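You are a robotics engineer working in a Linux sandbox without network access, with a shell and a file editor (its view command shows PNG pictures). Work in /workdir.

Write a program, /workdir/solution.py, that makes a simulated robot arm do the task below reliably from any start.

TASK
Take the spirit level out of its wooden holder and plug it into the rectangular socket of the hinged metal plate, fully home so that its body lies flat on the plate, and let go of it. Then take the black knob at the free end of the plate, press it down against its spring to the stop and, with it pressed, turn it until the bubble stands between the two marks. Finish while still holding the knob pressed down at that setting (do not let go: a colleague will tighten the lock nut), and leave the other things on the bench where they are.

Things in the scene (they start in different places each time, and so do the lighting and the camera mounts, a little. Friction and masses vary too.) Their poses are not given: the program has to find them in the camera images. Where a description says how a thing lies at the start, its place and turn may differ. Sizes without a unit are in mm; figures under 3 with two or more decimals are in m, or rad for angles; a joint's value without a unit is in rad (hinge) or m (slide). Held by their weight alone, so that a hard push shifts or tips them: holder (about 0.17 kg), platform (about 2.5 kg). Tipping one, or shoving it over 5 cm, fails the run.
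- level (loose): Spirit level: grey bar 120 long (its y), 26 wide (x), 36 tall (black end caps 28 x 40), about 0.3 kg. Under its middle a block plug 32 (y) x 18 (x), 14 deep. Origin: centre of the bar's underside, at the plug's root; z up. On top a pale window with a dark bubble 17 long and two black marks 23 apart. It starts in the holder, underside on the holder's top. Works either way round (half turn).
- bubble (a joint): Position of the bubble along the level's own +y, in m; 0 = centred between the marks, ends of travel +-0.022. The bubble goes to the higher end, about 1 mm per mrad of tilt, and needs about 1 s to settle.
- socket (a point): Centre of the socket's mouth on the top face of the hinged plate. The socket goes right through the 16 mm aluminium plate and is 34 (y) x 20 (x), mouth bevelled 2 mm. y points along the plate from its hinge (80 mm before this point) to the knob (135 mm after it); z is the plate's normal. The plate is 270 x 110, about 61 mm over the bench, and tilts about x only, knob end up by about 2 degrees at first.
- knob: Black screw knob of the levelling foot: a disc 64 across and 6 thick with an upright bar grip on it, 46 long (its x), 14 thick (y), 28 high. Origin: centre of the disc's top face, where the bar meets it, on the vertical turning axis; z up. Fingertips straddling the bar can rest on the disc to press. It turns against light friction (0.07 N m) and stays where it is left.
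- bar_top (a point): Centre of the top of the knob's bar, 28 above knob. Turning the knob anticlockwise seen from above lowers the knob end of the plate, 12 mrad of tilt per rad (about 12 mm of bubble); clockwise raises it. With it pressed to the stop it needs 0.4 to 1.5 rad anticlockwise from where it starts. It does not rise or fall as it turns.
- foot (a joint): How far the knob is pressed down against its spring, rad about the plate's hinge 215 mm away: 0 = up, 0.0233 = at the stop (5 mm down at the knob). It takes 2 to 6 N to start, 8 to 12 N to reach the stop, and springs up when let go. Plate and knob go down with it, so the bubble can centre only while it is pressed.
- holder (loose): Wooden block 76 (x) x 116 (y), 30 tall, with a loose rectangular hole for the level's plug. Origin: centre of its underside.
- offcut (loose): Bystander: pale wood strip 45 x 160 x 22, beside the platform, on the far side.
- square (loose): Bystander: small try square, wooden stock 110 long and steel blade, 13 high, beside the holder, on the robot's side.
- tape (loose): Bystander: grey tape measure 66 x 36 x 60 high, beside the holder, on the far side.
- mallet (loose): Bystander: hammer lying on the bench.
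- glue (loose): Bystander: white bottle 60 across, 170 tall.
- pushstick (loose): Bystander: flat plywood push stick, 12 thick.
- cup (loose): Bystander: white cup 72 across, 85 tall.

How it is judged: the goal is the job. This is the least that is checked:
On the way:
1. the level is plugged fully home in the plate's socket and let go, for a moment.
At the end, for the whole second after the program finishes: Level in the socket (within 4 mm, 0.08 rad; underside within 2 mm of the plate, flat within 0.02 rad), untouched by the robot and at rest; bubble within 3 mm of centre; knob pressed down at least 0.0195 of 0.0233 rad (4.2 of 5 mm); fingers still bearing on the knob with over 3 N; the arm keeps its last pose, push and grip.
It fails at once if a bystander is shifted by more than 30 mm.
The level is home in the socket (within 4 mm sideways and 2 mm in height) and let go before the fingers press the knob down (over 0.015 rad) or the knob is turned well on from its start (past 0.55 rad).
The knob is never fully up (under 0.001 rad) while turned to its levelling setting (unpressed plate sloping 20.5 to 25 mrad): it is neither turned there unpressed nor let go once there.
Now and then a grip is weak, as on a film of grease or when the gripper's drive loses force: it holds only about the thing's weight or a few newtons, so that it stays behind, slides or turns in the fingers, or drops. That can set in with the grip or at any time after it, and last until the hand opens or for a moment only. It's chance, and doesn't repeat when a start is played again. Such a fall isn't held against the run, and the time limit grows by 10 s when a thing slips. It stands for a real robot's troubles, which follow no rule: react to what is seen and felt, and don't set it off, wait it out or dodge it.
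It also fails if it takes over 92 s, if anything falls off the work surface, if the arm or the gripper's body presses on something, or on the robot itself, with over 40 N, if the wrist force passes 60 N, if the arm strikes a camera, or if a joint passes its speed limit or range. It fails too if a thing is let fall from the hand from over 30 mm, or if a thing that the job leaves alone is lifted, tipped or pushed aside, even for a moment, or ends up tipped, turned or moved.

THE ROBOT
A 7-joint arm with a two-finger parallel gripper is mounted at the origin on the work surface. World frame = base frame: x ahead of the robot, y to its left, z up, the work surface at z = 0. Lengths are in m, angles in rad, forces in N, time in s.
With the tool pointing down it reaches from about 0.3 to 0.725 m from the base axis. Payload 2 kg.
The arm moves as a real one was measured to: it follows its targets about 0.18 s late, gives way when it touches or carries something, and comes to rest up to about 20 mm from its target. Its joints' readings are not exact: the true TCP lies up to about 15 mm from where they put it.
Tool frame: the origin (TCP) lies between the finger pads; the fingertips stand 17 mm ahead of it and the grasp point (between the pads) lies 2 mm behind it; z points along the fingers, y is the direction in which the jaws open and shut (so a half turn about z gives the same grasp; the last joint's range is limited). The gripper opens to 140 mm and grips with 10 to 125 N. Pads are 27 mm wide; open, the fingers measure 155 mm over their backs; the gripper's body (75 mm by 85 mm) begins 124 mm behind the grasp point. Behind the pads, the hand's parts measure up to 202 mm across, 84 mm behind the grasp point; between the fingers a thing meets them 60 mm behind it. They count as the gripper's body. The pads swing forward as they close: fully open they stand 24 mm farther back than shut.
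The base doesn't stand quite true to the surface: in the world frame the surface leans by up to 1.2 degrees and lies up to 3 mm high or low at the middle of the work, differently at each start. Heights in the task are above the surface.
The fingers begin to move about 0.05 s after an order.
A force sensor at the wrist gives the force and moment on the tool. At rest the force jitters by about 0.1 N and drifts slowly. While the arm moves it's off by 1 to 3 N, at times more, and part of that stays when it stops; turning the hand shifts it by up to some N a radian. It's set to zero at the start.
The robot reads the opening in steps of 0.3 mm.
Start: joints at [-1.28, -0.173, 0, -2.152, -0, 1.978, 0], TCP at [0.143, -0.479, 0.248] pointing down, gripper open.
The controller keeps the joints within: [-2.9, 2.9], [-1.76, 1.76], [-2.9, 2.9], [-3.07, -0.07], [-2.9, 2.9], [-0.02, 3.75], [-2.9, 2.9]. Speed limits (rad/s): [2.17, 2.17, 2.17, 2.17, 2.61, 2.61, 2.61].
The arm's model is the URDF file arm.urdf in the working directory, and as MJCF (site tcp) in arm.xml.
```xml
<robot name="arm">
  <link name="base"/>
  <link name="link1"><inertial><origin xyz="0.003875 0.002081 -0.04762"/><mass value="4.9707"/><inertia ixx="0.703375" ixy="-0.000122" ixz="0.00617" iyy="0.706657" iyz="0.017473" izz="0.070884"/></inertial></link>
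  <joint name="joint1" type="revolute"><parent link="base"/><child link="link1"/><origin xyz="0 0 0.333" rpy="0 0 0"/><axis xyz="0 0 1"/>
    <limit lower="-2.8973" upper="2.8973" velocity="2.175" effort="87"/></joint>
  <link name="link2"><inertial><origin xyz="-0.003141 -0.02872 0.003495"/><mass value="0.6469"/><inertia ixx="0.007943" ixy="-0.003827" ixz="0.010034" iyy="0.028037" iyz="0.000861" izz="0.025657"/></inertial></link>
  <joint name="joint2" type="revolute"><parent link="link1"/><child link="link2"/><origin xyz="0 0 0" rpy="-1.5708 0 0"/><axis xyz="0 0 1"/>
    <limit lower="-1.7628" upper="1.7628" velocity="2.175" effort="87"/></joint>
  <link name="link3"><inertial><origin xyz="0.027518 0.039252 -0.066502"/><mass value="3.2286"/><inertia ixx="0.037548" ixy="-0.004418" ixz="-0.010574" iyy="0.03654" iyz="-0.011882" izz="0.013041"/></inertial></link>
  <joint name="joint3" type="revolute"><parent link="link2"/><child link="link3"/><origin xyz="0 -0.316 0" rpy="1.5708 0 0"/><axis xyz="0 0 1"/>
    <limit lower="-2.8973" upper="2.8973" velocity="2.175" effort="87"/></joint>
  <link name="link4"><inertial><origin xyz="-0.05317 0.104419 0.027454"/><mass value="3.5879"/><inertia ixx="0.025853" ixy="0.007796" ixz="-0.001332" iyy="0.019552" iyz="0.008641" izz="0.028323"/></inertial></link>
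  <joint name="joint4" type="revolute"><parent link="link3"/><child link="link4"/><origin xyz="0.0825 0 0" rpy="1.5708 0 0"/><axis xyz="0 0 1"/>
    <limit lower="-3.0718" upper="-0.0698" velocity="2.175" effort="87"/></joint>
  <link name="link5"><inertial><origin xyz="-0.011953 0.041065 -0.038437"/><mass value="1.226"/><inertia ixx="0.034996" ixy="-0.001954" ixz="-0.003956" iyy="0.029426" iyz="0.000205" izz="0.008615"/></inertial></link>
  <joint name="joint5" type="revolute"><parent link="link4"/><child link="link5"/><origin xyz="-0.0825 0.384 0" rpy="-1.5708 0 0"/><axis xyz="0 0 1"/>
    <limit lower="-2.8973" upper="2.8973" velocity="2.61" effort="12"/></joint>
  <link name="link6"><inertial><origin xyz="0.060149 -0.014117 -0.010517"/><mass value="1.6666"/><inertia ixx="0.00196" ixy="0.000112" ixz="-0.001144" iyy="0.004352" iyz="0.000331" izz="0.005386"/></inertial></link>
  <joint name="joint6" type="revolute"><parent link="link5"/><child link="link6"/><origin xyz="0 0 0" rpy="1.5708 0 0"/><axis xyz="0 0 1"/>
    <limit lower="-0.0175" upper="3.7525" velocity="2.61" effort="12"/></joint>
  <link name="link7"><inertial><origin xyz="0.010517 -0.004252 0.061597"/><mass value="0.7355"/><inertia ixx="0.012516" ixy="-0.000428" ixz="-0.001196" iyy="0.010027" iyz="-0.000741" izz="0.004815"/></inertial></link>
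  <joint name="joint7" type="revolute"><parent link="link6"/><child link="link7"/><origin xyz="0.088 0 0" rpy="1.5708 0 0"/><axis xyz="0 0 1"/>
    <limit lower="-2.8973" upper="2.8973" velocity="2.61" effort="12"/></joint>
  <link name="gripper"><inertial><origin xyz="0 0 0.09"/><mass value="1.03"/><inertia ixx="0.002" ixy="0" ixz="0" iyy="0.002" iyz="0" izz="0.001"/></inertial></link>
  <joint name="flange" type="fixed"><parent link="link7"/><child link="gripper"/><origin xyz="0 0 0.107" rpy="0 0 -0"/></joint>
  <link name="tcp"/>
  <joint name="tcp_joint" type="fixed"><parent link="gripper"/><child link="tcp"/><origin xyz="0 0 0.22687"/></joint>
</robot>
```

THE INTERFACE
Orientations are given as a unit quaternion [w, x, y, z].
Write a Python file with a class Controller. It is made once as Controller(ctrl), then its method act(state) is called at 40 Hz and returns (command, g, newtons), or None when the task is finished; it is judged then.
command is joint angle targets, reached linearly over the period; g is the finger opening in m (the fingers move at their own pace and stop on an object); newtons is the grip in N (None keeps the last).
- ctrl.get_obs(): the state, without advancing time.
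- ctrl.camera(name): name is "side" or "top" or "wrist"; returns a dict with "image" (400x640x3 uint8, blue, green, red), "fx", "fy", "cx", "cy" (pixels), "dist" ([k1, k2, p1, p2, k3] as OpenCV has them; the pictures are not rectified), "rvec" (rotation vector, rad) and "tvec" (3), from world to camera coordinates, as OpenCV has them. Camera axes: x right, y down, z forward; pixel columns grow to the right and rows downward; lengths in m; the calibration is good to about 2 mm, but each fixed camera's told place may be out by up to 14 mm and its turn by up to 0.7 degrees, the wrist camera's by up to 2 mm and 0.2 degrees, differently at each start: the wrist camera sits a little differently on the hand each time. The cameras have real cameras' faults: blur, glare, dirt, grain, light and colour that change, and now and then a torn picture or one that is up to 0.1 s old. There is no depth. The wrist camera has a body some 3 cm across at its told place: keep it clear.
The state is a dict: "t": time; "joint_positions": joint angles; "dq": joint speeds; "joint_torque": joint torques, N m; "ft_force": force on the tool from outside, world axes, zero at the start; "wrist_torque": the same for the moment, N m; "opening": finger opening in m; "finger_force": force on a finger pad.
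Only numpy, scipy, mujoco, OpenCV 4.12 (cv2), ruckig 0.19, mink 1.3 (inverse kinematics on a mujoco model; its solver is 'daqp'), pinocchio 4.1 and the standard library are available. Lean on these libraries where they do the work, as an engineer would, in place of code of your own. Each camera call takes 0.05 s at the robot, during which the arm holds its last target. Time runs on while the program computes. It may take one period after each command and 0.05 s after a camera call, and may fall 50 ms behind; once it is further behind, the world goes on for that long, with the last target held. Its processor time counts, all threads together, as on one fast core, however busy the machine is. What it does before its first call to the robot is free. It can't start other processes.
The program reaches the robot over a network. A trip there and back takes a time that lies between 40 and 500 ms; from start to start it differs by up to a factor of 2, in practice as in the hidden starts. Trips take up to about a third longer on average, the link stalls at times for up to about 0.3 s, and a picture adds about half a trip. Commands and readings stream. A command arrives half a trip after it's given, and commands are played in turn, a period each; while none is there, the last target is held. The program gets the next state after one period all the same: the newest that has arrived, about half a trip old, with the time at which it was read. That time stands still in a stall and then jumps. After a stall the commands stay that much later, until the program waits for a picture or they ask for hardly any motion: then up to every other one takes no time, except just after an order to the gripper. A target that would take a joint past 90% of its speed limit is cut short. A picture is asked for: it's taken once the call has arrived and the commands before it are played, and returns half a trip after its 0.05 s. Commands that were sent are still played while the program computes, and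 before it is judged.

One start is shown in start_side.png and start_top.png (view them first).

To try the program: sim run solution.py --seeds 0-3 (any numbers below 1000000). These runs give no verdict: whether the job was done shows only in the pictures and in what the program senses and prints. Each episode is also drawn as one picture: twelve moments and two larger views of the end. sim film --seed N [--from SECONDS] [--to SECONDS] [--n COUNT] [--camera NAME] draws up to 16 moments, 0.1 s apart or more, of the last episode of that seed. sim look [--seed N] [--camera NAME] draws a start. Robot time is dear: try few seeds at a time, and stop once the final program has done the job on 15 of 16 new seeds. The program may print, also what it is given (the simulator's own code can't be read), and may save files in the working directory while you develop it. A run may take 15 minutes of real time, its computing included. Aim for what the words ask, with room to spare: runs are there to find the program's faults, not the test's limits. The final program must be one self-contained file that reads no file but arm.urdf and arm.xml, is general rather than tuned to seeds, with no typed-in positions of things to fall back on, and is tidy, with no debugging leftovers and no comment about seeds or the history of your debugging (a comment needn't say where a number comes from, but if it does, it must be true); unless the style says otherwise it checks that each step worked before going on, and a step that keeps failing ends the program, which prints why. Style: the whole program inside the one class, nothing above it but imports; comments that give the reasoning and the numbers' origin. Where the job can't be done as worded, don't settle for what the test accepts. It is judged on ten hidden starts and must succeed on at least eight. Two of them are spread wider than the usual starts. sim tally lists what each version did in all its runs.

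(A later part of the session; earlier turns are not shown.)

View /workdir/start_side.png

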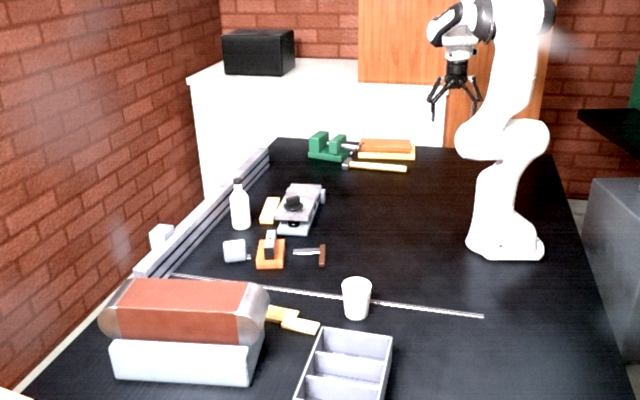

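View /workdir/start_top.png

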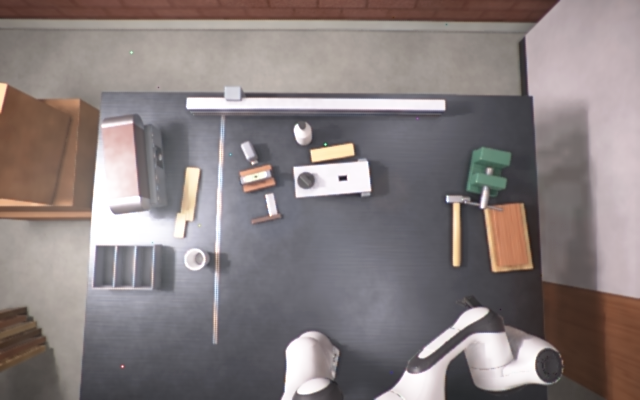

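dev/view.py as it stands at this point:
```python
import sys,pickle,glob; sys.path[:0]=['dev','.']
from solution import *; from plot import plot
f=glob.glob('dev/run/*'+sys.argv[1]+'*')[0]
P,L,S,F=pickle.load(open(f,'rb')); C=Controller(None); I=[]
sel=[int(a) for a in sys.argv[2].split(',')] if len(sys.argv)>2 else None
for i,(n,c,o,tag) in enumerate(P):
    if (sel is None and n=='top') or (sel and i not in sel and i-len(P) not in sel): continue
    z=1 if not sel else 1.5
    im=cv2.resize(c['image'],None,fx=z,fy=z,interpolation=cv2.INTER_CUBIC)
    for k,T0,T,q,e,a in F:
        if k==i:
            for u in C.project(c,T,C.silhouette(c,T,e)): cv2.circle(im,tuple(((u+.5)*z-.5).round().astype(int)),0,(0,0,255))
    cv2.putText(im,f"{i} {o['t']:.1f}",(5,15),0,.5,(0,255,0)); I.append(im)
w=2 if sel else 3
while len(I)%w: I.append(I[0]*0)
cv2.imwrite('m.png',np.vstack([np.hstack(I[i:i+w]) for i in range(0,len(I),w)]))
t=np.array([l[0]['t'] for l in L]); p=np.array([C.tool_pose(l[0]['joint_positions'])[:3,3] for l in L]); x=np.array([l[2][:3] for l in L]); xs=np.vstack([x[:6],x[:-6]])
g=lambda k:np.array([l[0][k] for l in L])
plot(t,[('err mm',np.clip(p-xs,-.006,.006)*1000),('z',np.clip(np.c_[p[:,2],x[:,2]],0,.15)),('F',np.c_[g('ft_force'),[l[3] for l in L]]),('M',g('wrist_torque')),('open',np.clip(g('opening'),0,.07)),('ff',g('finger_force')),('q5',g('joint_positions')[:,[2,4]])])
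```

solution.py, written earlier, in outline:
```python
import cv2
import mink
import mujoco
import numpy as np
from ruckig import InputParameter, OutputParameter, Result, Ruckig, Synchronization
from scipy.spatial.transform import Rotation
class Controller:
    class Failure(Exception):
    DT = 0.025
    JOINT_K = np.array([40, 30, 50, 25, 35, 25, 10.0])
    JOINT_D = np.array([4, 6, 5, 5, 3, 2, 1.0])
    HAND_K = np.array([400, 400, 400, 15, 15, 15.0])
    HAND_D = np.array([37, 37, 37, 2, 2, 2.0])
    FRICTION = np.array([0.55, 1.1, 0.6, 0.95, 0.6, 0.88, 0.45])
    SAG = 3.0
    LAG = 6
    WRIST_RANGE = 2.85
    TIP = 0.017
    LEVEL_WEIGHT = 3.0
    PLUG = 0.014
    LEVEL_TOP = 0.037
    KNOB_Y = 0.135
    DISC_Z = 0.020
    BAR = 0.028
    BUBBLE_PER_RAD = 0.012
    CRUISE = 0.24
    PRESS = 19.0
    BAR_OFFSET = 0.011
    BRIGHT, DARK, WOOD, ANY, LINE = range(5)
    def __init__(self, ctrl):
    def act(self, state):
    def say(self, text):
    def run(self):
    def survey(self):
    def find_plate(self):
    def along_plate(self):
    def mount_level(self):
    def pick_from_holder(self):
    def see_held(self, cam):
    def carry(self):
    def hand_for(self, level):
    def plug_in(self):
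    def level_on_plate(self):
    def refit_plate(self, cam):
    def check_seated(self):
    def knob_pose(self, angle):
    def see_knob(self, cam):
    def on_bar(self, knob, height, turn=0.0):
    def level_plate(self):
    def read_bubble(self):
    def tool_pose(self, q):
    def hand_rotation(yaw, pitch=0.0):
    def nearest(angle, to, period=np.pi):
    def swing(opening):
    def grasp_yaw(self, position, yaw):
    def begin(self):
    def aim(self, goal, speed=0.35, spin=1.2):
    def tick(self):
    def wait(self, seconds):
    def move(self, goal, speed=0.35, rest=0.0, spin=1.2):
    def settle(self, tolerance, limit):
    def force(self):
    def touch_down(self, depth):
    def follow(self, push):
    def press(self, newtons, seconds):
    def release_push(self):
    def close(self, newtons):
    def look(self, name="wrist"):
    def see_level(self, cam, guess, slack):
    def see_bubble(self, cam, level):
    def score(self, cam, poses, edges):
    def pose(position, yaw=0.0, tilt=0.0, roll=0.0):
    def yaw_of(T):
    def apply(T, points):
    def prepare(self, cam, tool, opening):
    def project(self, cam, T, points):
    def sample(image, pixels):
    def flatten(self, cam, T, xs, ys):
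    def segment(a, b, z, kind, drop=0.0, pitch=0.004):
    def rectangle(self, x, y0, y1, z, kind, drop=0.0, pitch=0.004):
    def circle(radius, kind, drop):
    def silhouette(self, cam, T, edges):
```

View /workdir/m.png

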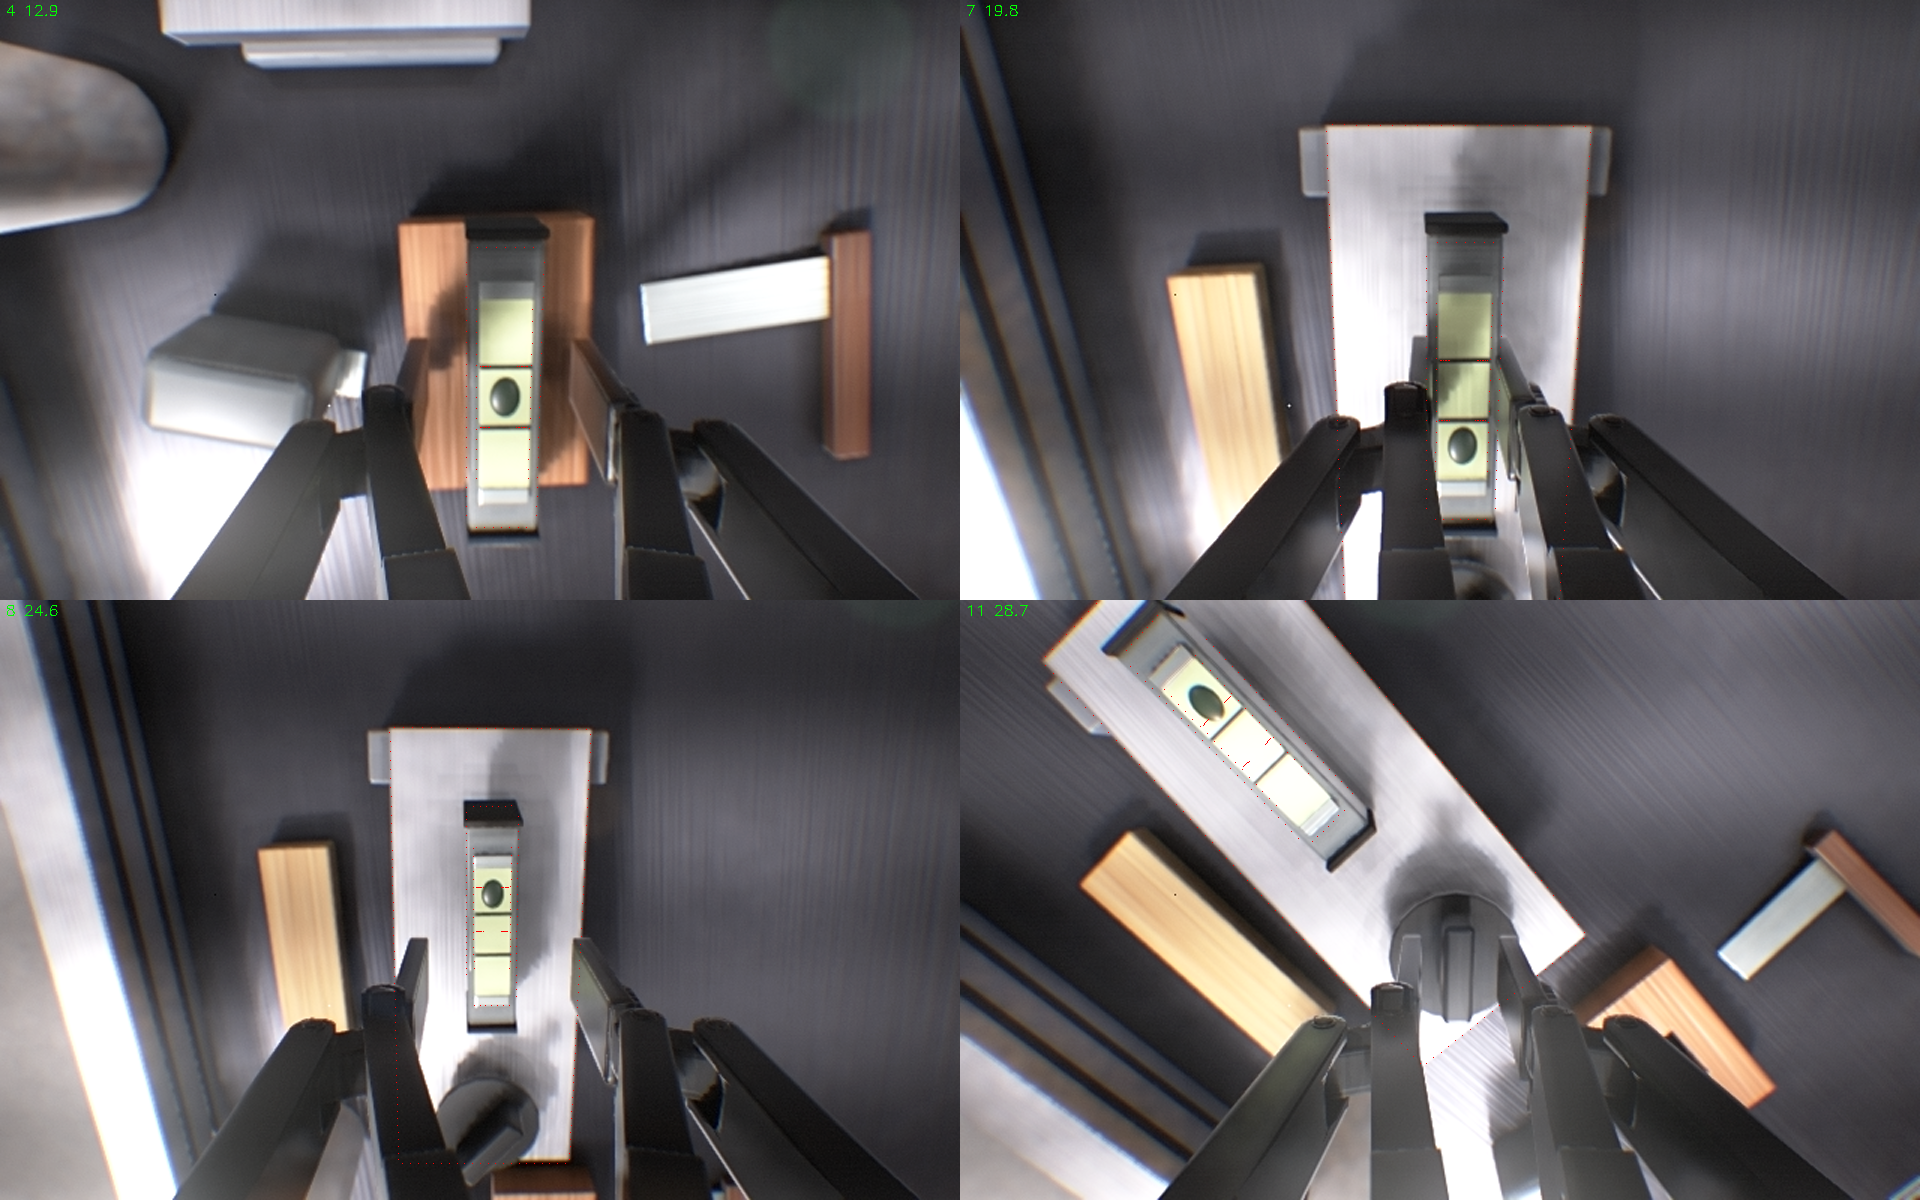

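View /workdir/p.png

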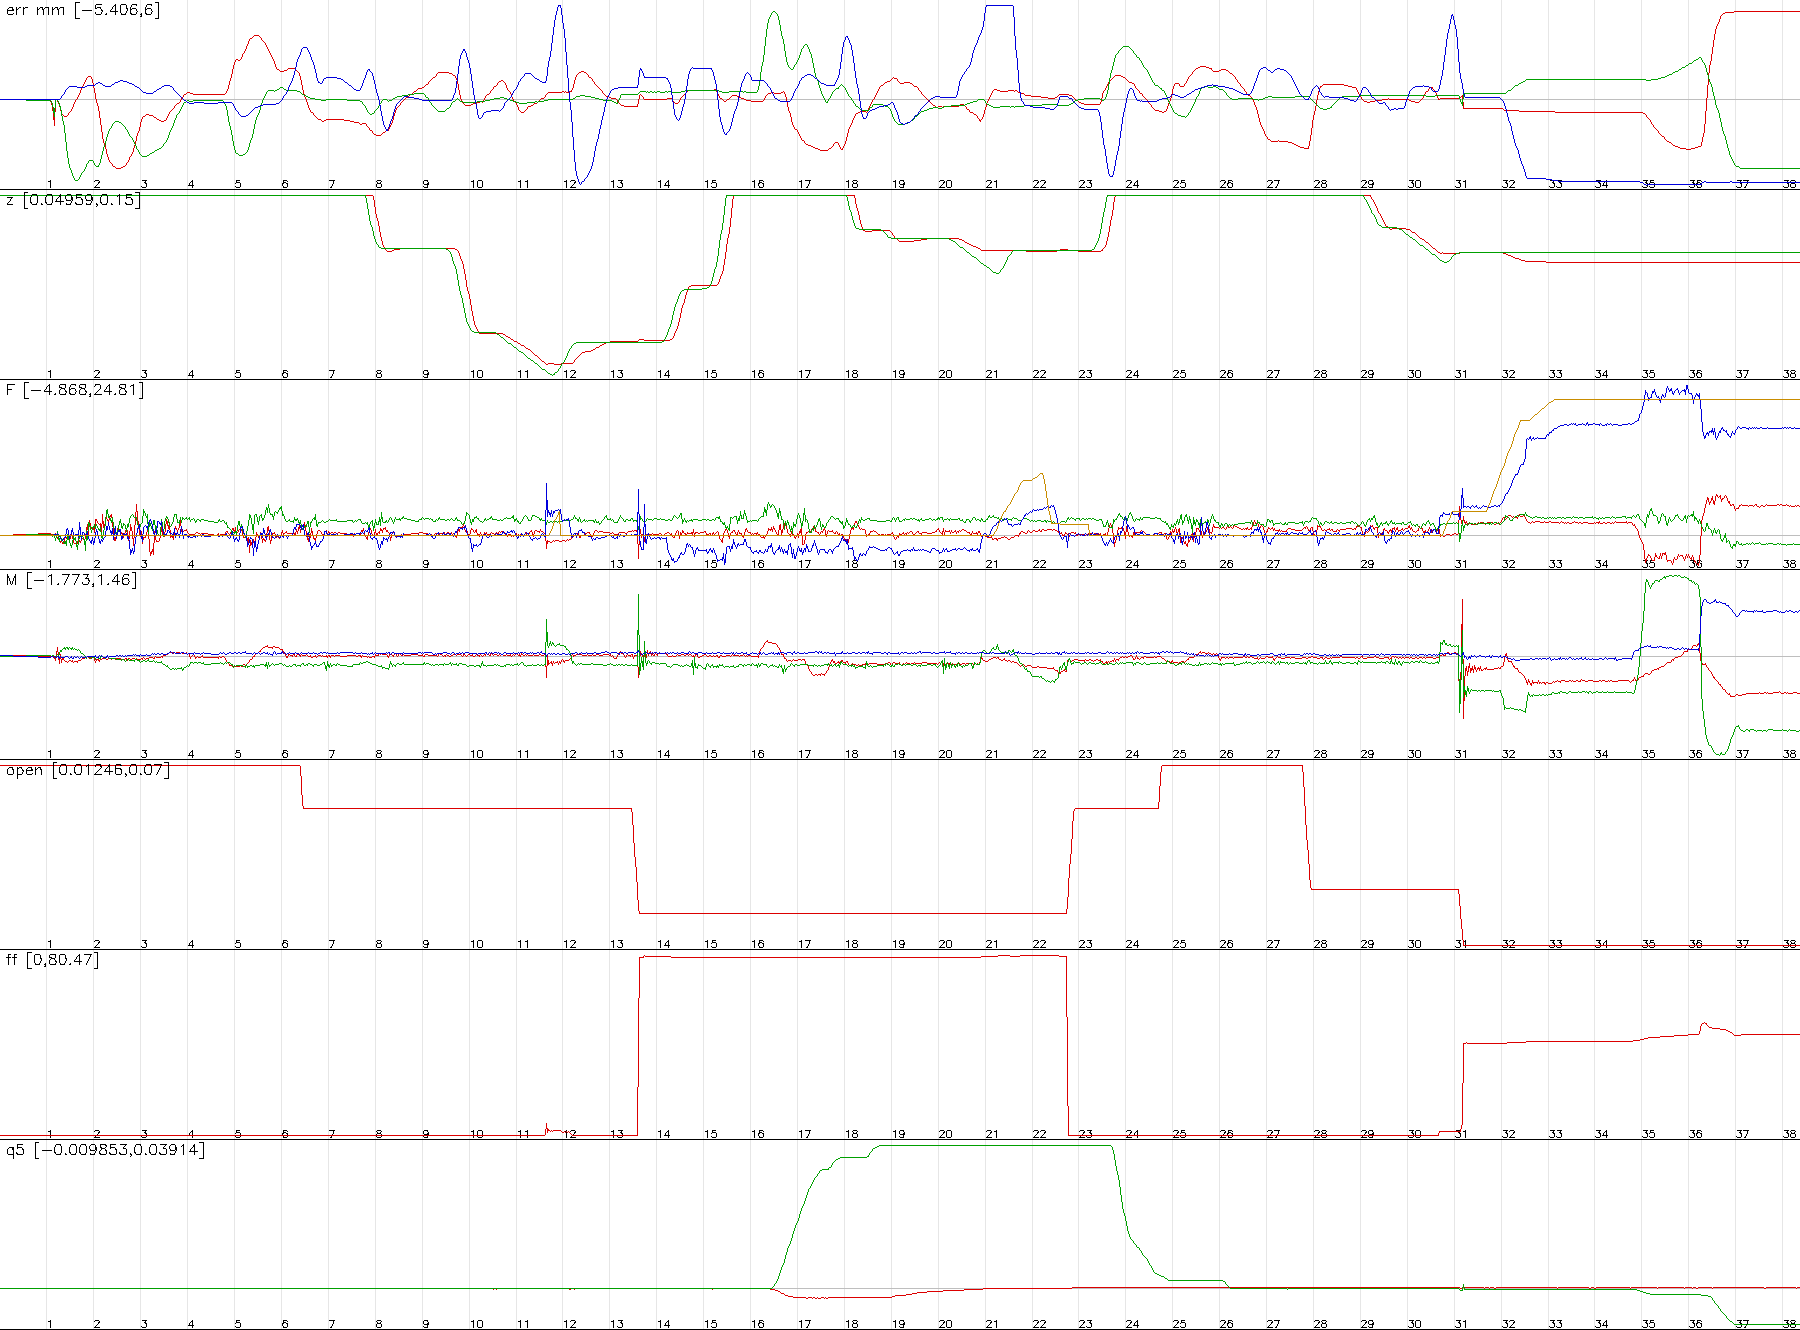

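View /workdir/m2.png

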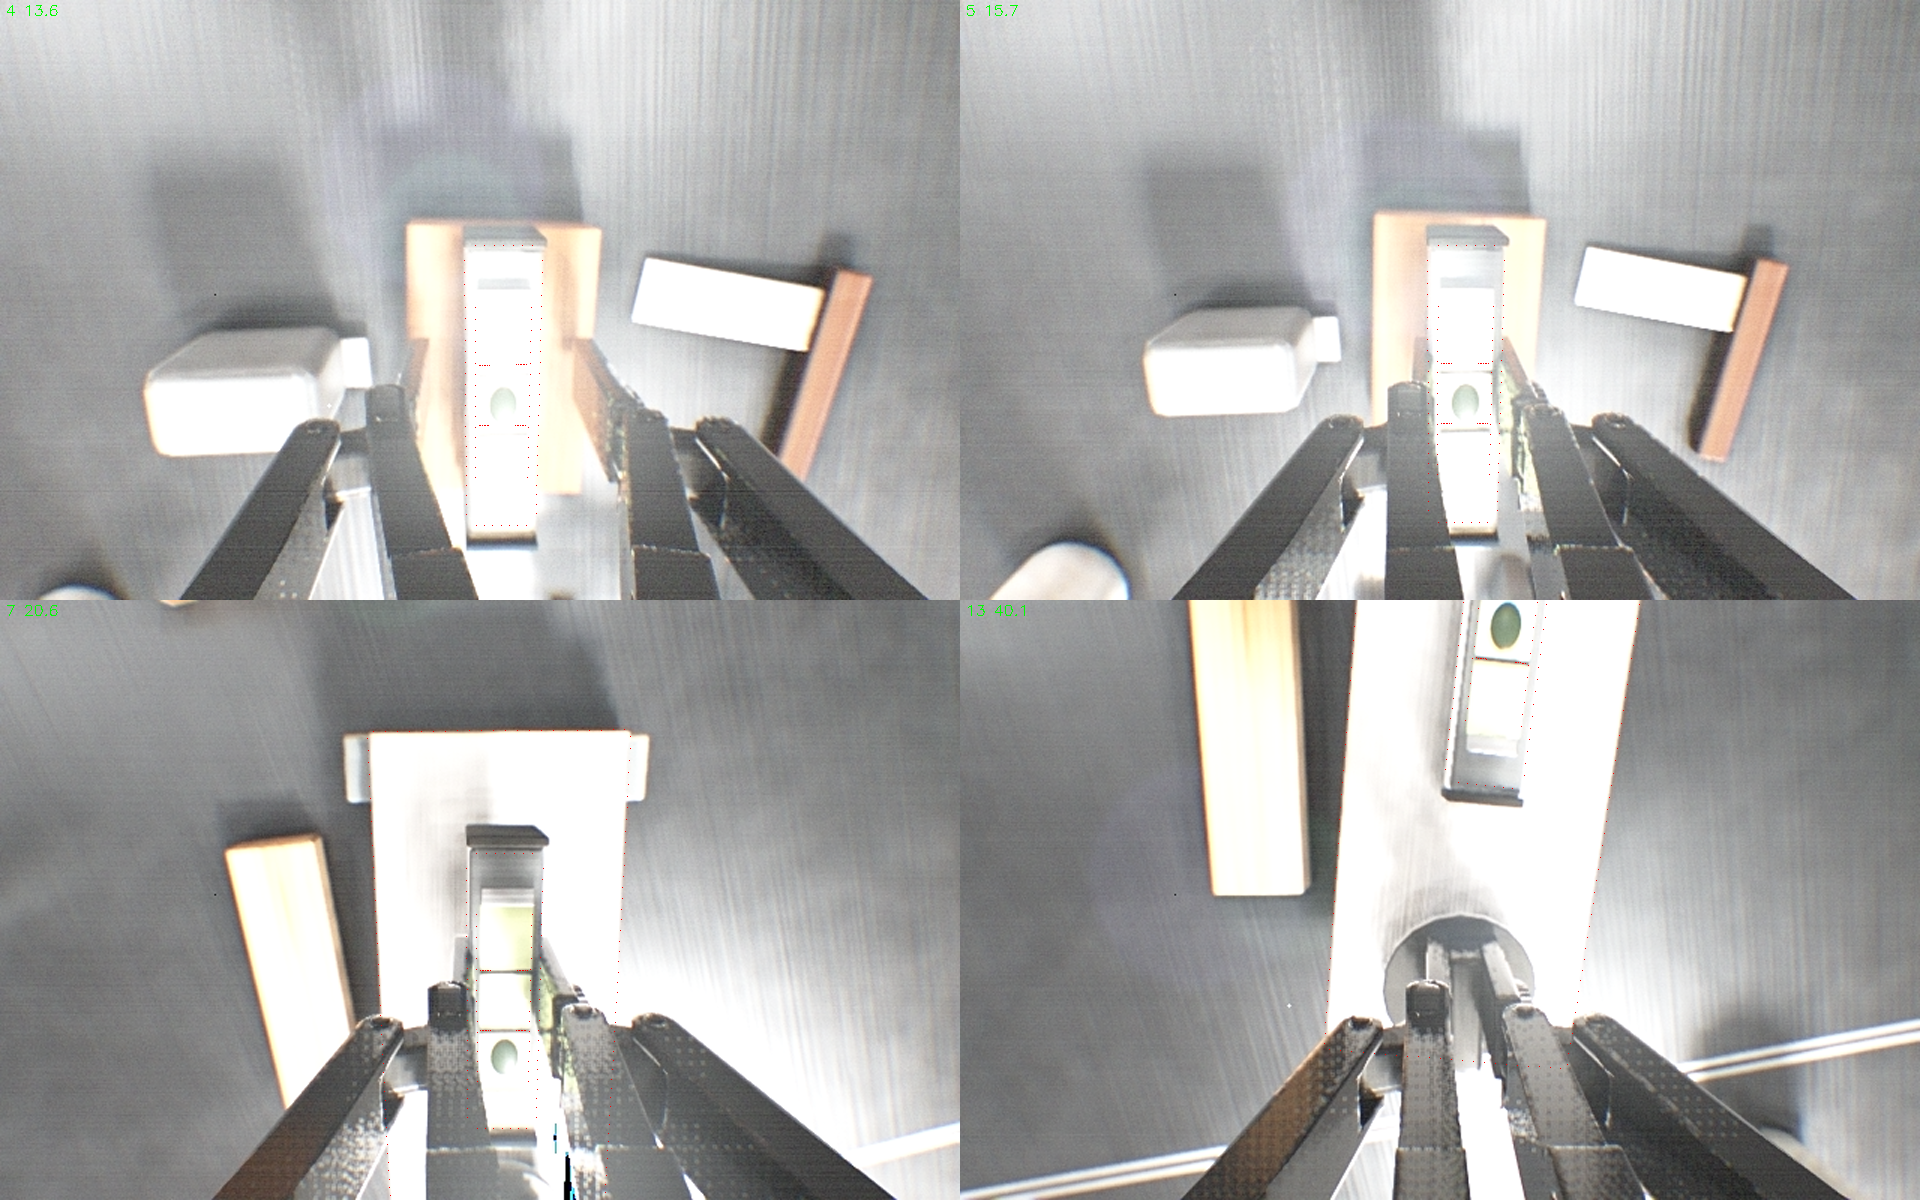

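```bash
cd /workdir; cat > dev/cal2.py <<'E'
import sys,pickle,glob; sys.path[:0]=['dev','.']
from solution import *
np.set_printoptions(precision=4,suppress=True,linewidth=170)
C=Controller(None); R=[];R2=[];R3=[]
for f in sorted(glob.glob('dev/run/*')):
    P,L,S,F=pickle.load(open(f,'rb')); cam=lambda i:C.prepare(dict(P[i][1]),P[i][1]['tool'],P[i][2]['opening'])
    k,T0,T,q,e,a=F[0]; c=cam(k); T,q=C.fit(c,T,C.plate_edges,[.02,.02,.02,.02,.02,.1],(3,2,2)); print(Rotation.from_matrix(T[:3,:3]).as_euler('ZXY'))
    im=C.flatten(c,T,np.arange(-100,101)*.0002,np.arange(-130,131)*.0002)[0].astype(np.uint8)
    for y in(35,45,215,225): cv2.line(im,(y,0),(y,45),(0,0,255))
    R.append(im)
    for idx,RR in((4,R2),(7,R3)):
      k,T0,T,q,e,a=[x for x in F if x[0]==idx and len(x[4])==len(C.level_edges)][0]; c=cam(k)
      im=C.flatten(c,T@C.pose([0,0,.037]),np.arange(-100,101)*.0002,np.arange(-350,351)*.0002)[0].astype(np.uint8)
      for k in range(0,801,50): cv2.line(im,(k,0),(k,22),(0,0,255))
      for k in (35,50,150,165): cv2.line(im,(0,k),(40,k),(0,0,255))
      RR.append(im)
cv2.imwrite('m.png',np.hstack([np.vstack(R),np.vstack(R2),np.vstack(R3)]))
E
python3 dev/cal2.py
```

View /workdir/m.png

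```text
[-0.1456  0.0543 -0.0127]
[-0.2281  0.0629 -0.0235]
[-0.0778  0.0341 -0.024 ]
[ 0.23    0.0173 -0.0152]
[-0.2693  0.0644 -0.0188]
[-0.2603  0.0529 -0.0195]
```

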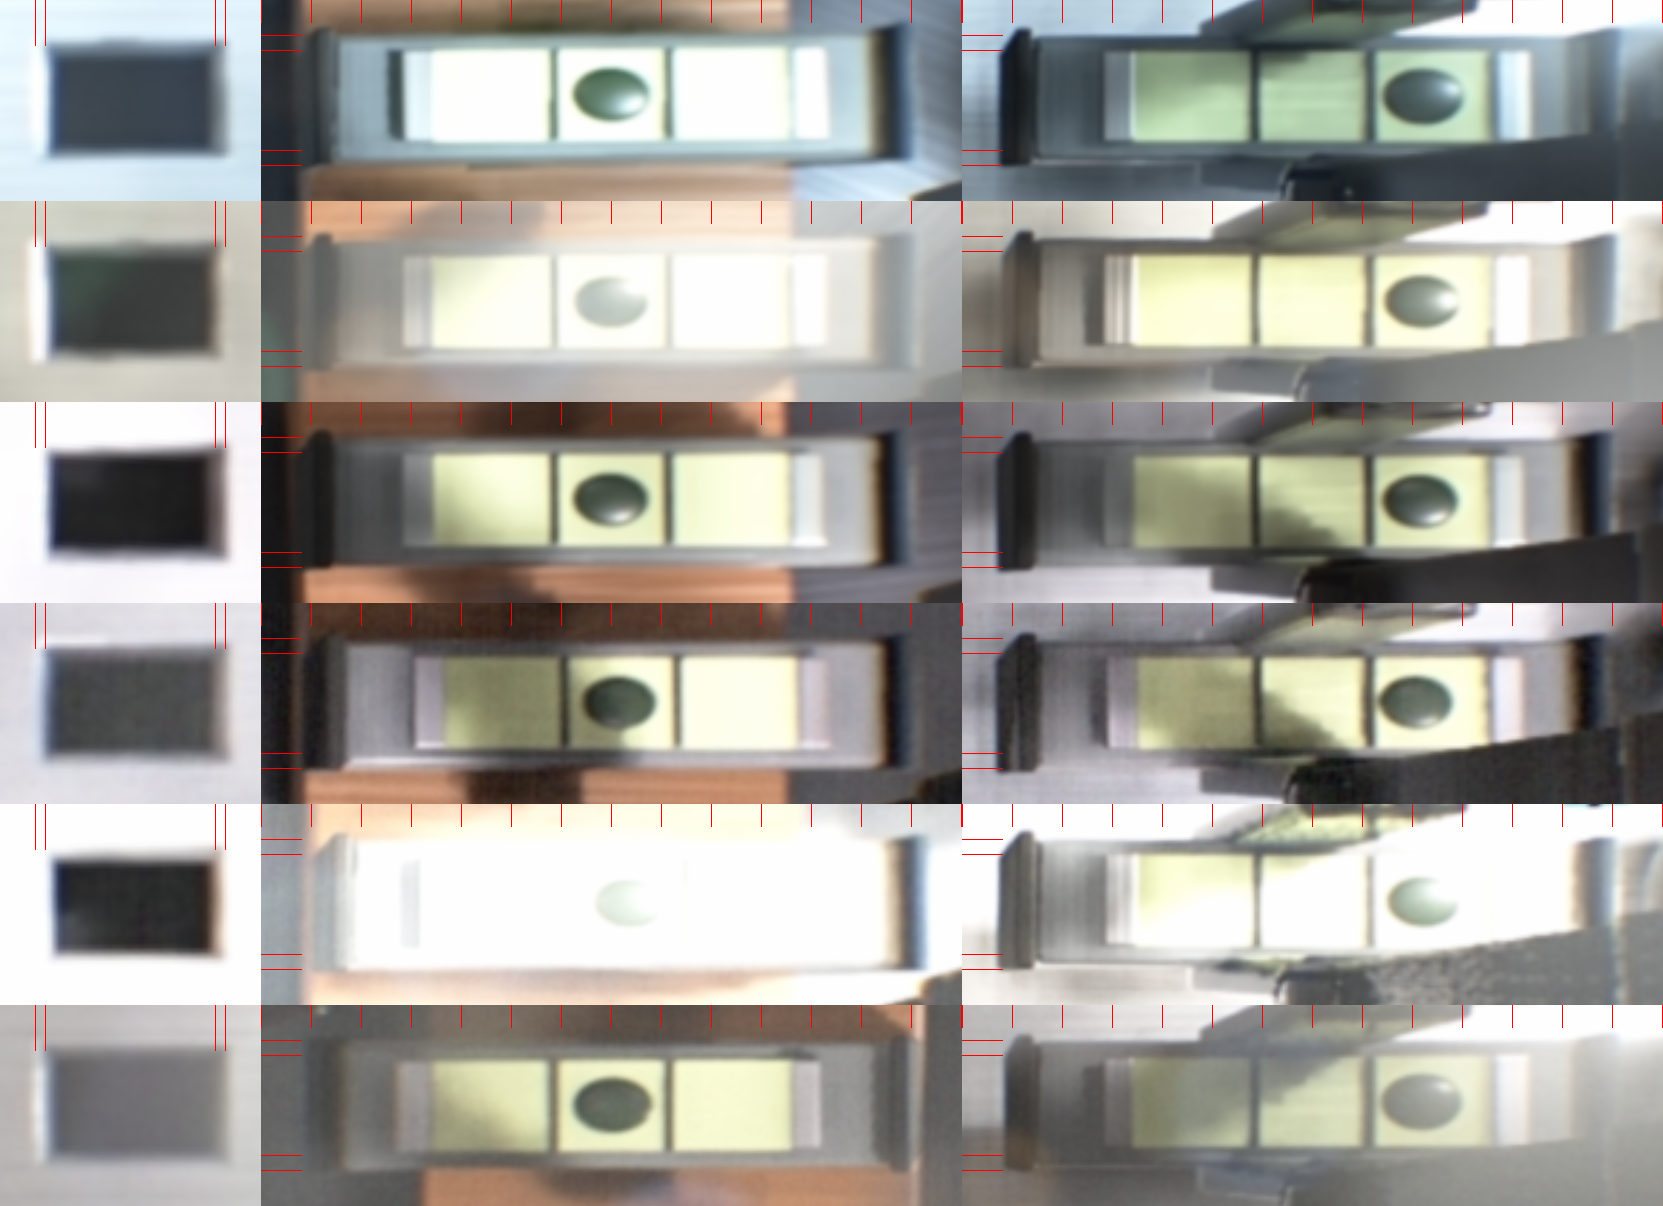

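```bash
cd /workdir; mkdir -p dev/old; mv dev/run/* dev/old/; cat > dev/drop.py <<'E'

Logged=Controller
class Controller(Logged):
    def mount_level(s):
        yield from s.pick_from_holder()
        rng=np.random.default_rng(int(s.plate[0,3]*1e5)); n=rng.integers(35,115)
        for i,c in zip(range(n),s.carry()): yield c
        s.grip=(.03,40); yield from s.wait(.3); s.say(f'drop {n} at {s.tool[:3,3]}'); p=s.tool[:3,3].copy()
        yield from s.move([*p[:2],.24,s.ref[3]]); s.grip=(.14,40); yield from s.wait(.6); s.look()
        yield from s.move([*(p[:2]+[-.06,0]),.24,s.ref[3]],rest=.4); s.look()
        raise s.Failure('x')
E
cat solution.py dev/logger.py dev/drop.py > dev/logged.py; sim run dev/logged.py --seeds 30-37 | grep -v 'holder\|plate at\|level at'
```

```text
seed 30: ran (23.1 s, 1.26 s of it while the program computed)
  peaks (forces smoothed over 0.04 s; joint_speed as a share of its limit): {'wrist_N': 4.95, 'joint_speed': 0.44}
  printed:
     14.8 s  gripped 0.0225 80.2 held [-0.0002 -0.      0.0266]
     15.6 s  held [-0.0003 -0.0004  0.0266] tilt 0.001 q 0.58 0.0225 79.8
     17.5 s  drop 57 at [ 0.65348961 -0.02784365  0.14447802]
     21.1 s  stopped: x
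    dev/run/22486_16464_2174.pkl
seed 31: ran (23.15 s, 1.26 s of it while the program computed)
  peaks (forces smoothed over 0.04 s; joint_speed as a share of its limit): {'wrist_N': 7.53, 'joint_speed': 0.33}
  printed:
     14.9 s  gripped 0.0222 81.5 held [-0.0005 -0.0013  0.0283]
     15.7 s  held [-0.0003 -0.0021  0.0283] tilt 0.002 q 0.66 0.0222 81.1
     17.7 s  drop 62 at [0.48995413 0.1269747  0.19339794]
     21.2 s  stopped: x
    dev/run/22486_16466_2179.pkl
seed 32: ran (22.27 s, 1.23 s of it while the program computed)
  peaks (forces smoothed over 0.04 s; joint_speed as a share of its limit): {'wrist_N': 7.23, 'joint_speed': 0.41}
  printed:
     14.2 s  gripped 0.0225 79.8 held [-0.0008 -0.0002  0.0259]
     15.0 s  held [-0.0007  0.0002  0.0259] tilt 0.000 q 0.71 0.0225 79.5
     16.9 s  drop 59 at [0.55934784 0.15094066 0.19090444]
     20.3 s  stopped: x
    dev/run/22483_16471_2092.pkl
seed 33: ran (23.15 s, 1.3 s of it while the program computed)
  peaks (forces smoothed over 0.04 s; joint_speed as a share of its limit): {'wrist_N': 4.37, 'joint_speed': 0.34}
  printed:
     14.5 s  gripped 0.0258 7.1 held [-0.0003 -0.0002  0.0259]
     15.4 s  held [-0.0003 -0.0011  0.026 ] tilt 0.001 q 0.31 0.0000 0.0
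     17.8 s  drop 81 at [ 0.50311909 -0.06923555  0.18885631]
     21.2 s  stopped: x
    dev/run/22495_16468_2181.pkl
seed 34: ran (23.27 s, 1.27 s of it while the program computed)
  peaks (forces smoothed over 0.04 s; joint_speed as a share of its limit): {'wrist_N': 5.71, 'joint_speed': 0.48}
  printed:
     15.1 s  gripped 0.0228 79.4 held [-0.0004 -0.0004  0.0259]
     15.9 s  held [ 0.0005 -0.0002  0.0259] tilt -0.001 q 0.83 0.0228 79.2
     17.9 s  drop 57 at [ 0.48188882 -0.11086866  0.145739  ]
     21.3 s  stopped: x
    dev/run/22522_18003_2193.pkl
seed 35: ran (23.16 s, 1.23 s of it while the program computed)
  peaks (forces smoothed over 0.04 s; joint_speed as a share of its limit): {'wrist_N': 6.0, 'joint_speed': 0.36}
  printed:
     14.7 s  gripped 0.0228 79.6 held [-0.0002 -0.0005  0.0259]
     15.5 s  held [-0.0002 -0.0012  0.0259] tilt -0.000 q 0.86 0.0228 79.3
     17.8 s  drop 73 at [ 0.50209265 -0.02292817  0.18870167]
     21.2 s  stopped: x
    dev/run/22524_18056_2182.pkl
seed 36: ran (22.37 s, 1.23 s of it while the program computed)
  peaks (forces smoothed over 0.04 s; joint_speed as a share of its limit): {'wrist_N': 5.52, 'joint_speed': 0.44}
  printed:
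     14.5 s  gripped 0.0225 80.2 held [ 0.     -0.0011  0.0285]
     15.3 s  held [ 0.0001 -0.0019  0.0285] tilt -0.002 q 0.82 0.0225 79.8
     17.6 s  drop 74 at [0.48763182 0.12633687 0.14695519]
     20.4 s  stopped: x
    dev/run/22522_18059_2103.pkl
seed 37: ran (23.45 s, 1.33 s of it while the program computed)
  peaks (forces smoothed over 0.04 s; joint_speed as a share of its limit): {'wrist_N': 6.34, 'joint_speed': 0.31}
  printed:
     14.9 s  gripped 0.0225 79.8 held [-0.0004  0.0002  0.0267]
     15.7 s  held [-0.0004  0.0001  0.0267] tilt 0.001 q 0.84 0.0225 79.5
     18.8 s  drop 103 at [ 0.54145278 -0.1416795   0.1925209 ]
     21.4 s  stopped: x
    dev/run/22534_18374_2208.pkl
seed 30 drawn, picture: /workdir/pics/film_21_30.png
seed 31 drawn, picture: /workdir/pics/film_21_31.png
seed 32 drawn, picture: /workdir/pics/film_21_32.png
seed 33 drawn, picture: /workdir/pics/film_21_33.png
seed 34 drawn, picture: /workdir/pics/film_21_34.png
seed 35 drawn, picture: /workdir/pics/film_21_35.png
seed 36 drawn, picture: /workdir/pics/film_21_36.png
seed 37 drawn, picture: /workdir/pics/film_21_37.png
8 run
```

```bash
cd /workdir; mkdir -p dev/drops; python3 - <<'E'
import pickle,glob,cv2,numpy as np
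I=[pickle.load(open(f,'rb'))[0][-1][1]['image'] for f in sorted(glob.glob('dev/run/*'))]; print(sorted(glob.glob('dev/run/*')))
I.append(I[0]*0)
cv2.imwrite('m2.png',np.vstack([np.hstack(I[i:i+3]) for i in (0,3,6)]))
E
python3 dev/view.py 16468; mv dev/run/* dev/drops
```

View /workdir/m2.png

View /workdir/p.png

```text
['dev/run/22483_16471_2092.pkl', 'dev/run/22486_16464_2174.pkl', 'dev/run/22486_16466_2179.pkl', 'dev/run/22495_16468_2181.pkl', 'dev/run/22522_18003_2193.pkl', 'dev/run/22522_18059_2103.pkl', 'dev/run/22524_18056_2182.pkl', 'dev/run/22534_18374_2208.pkl']
```

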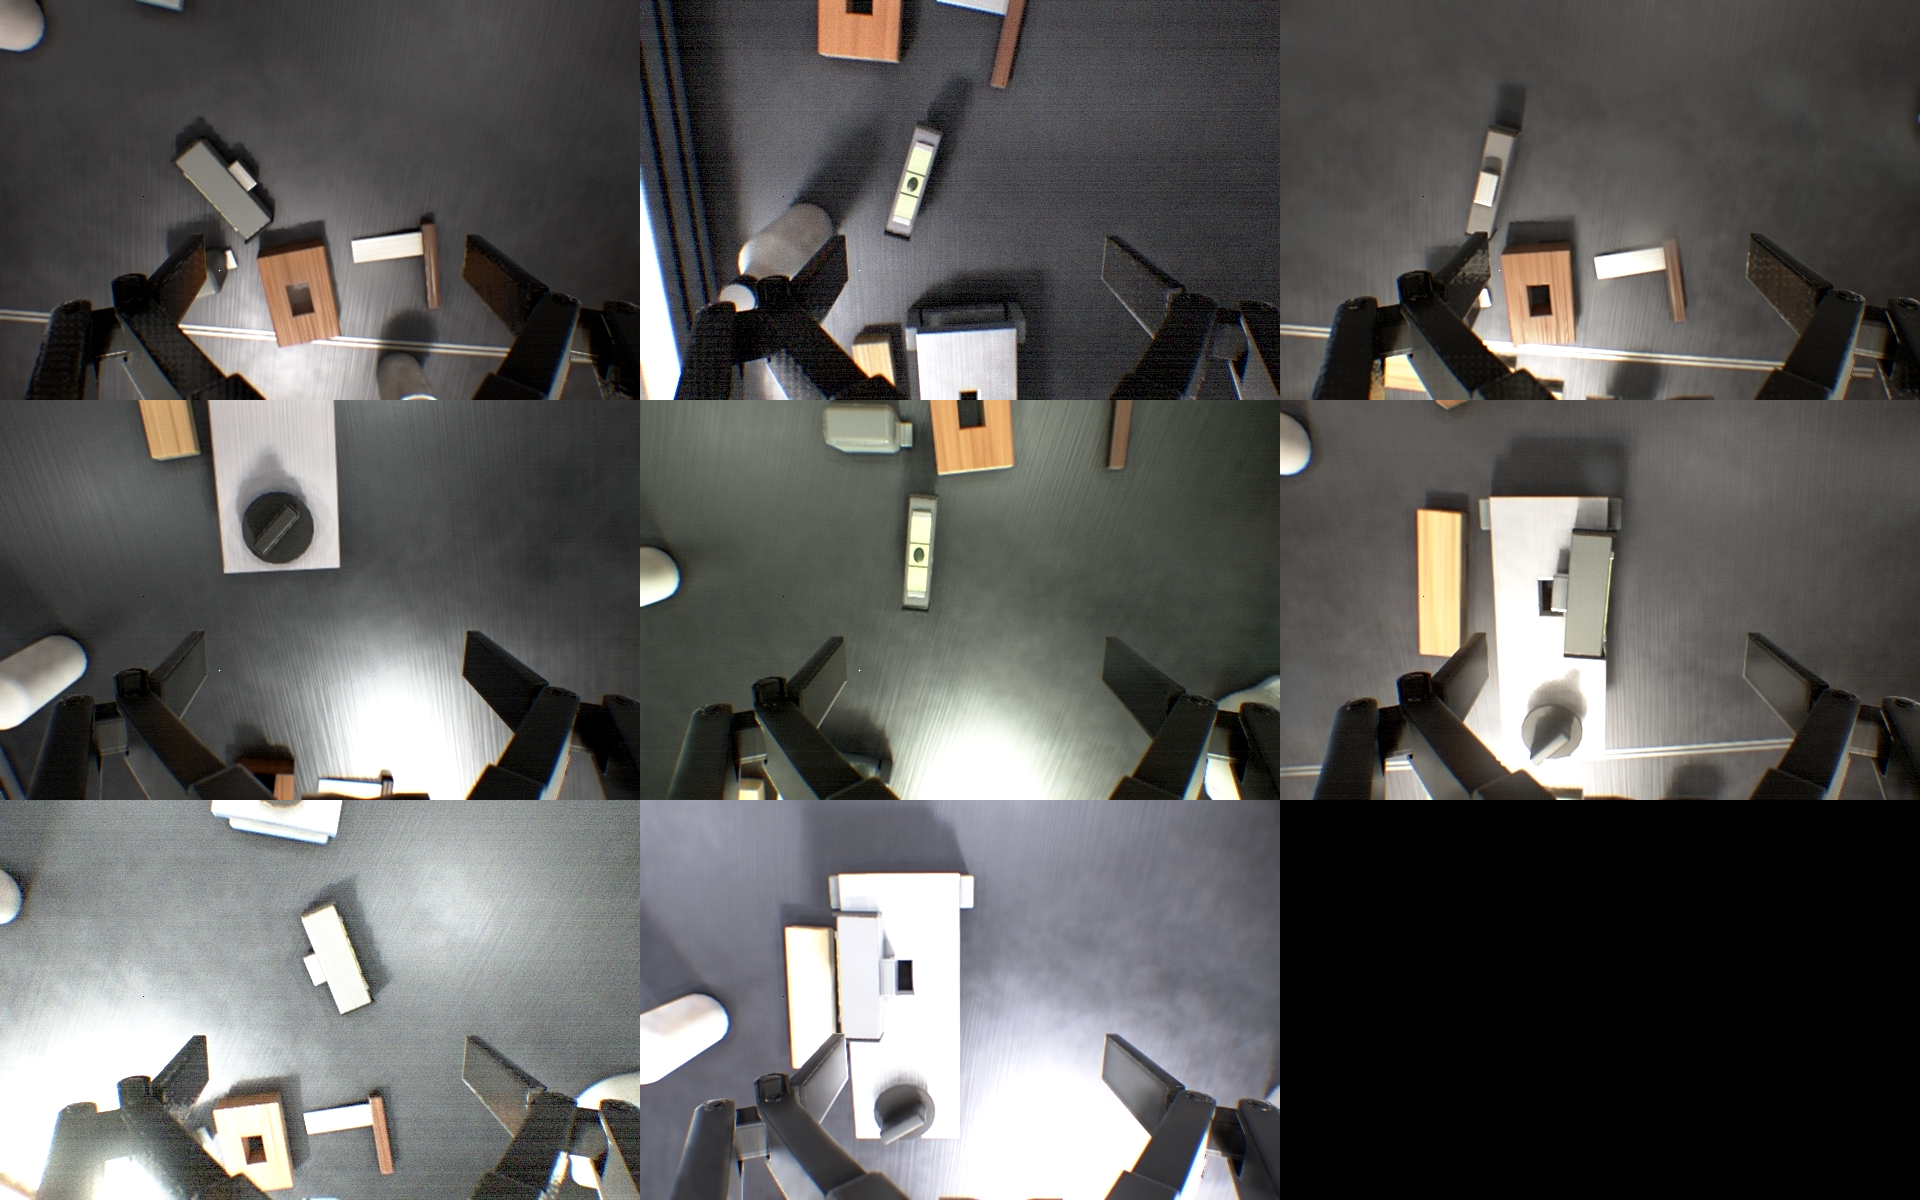

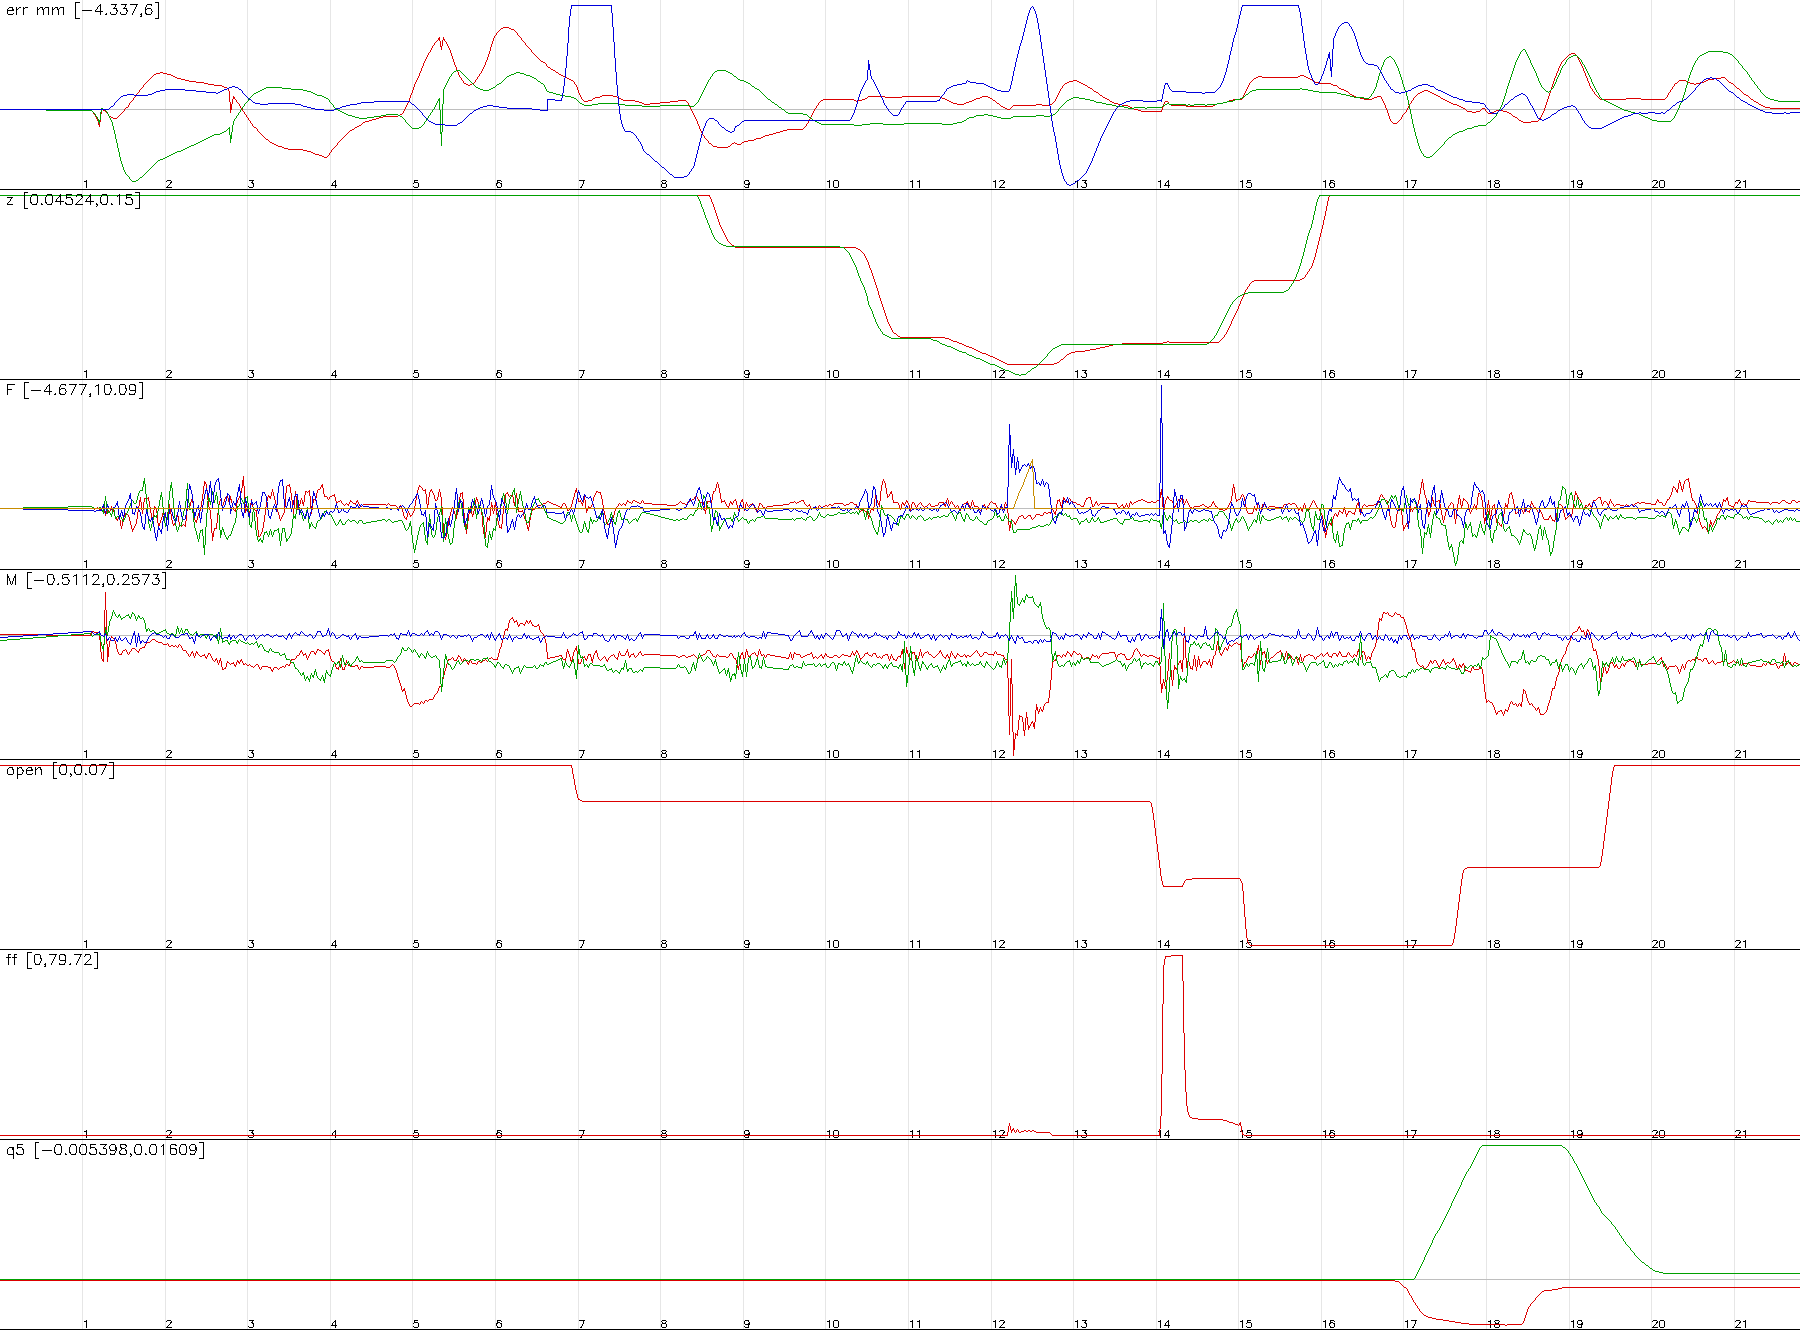

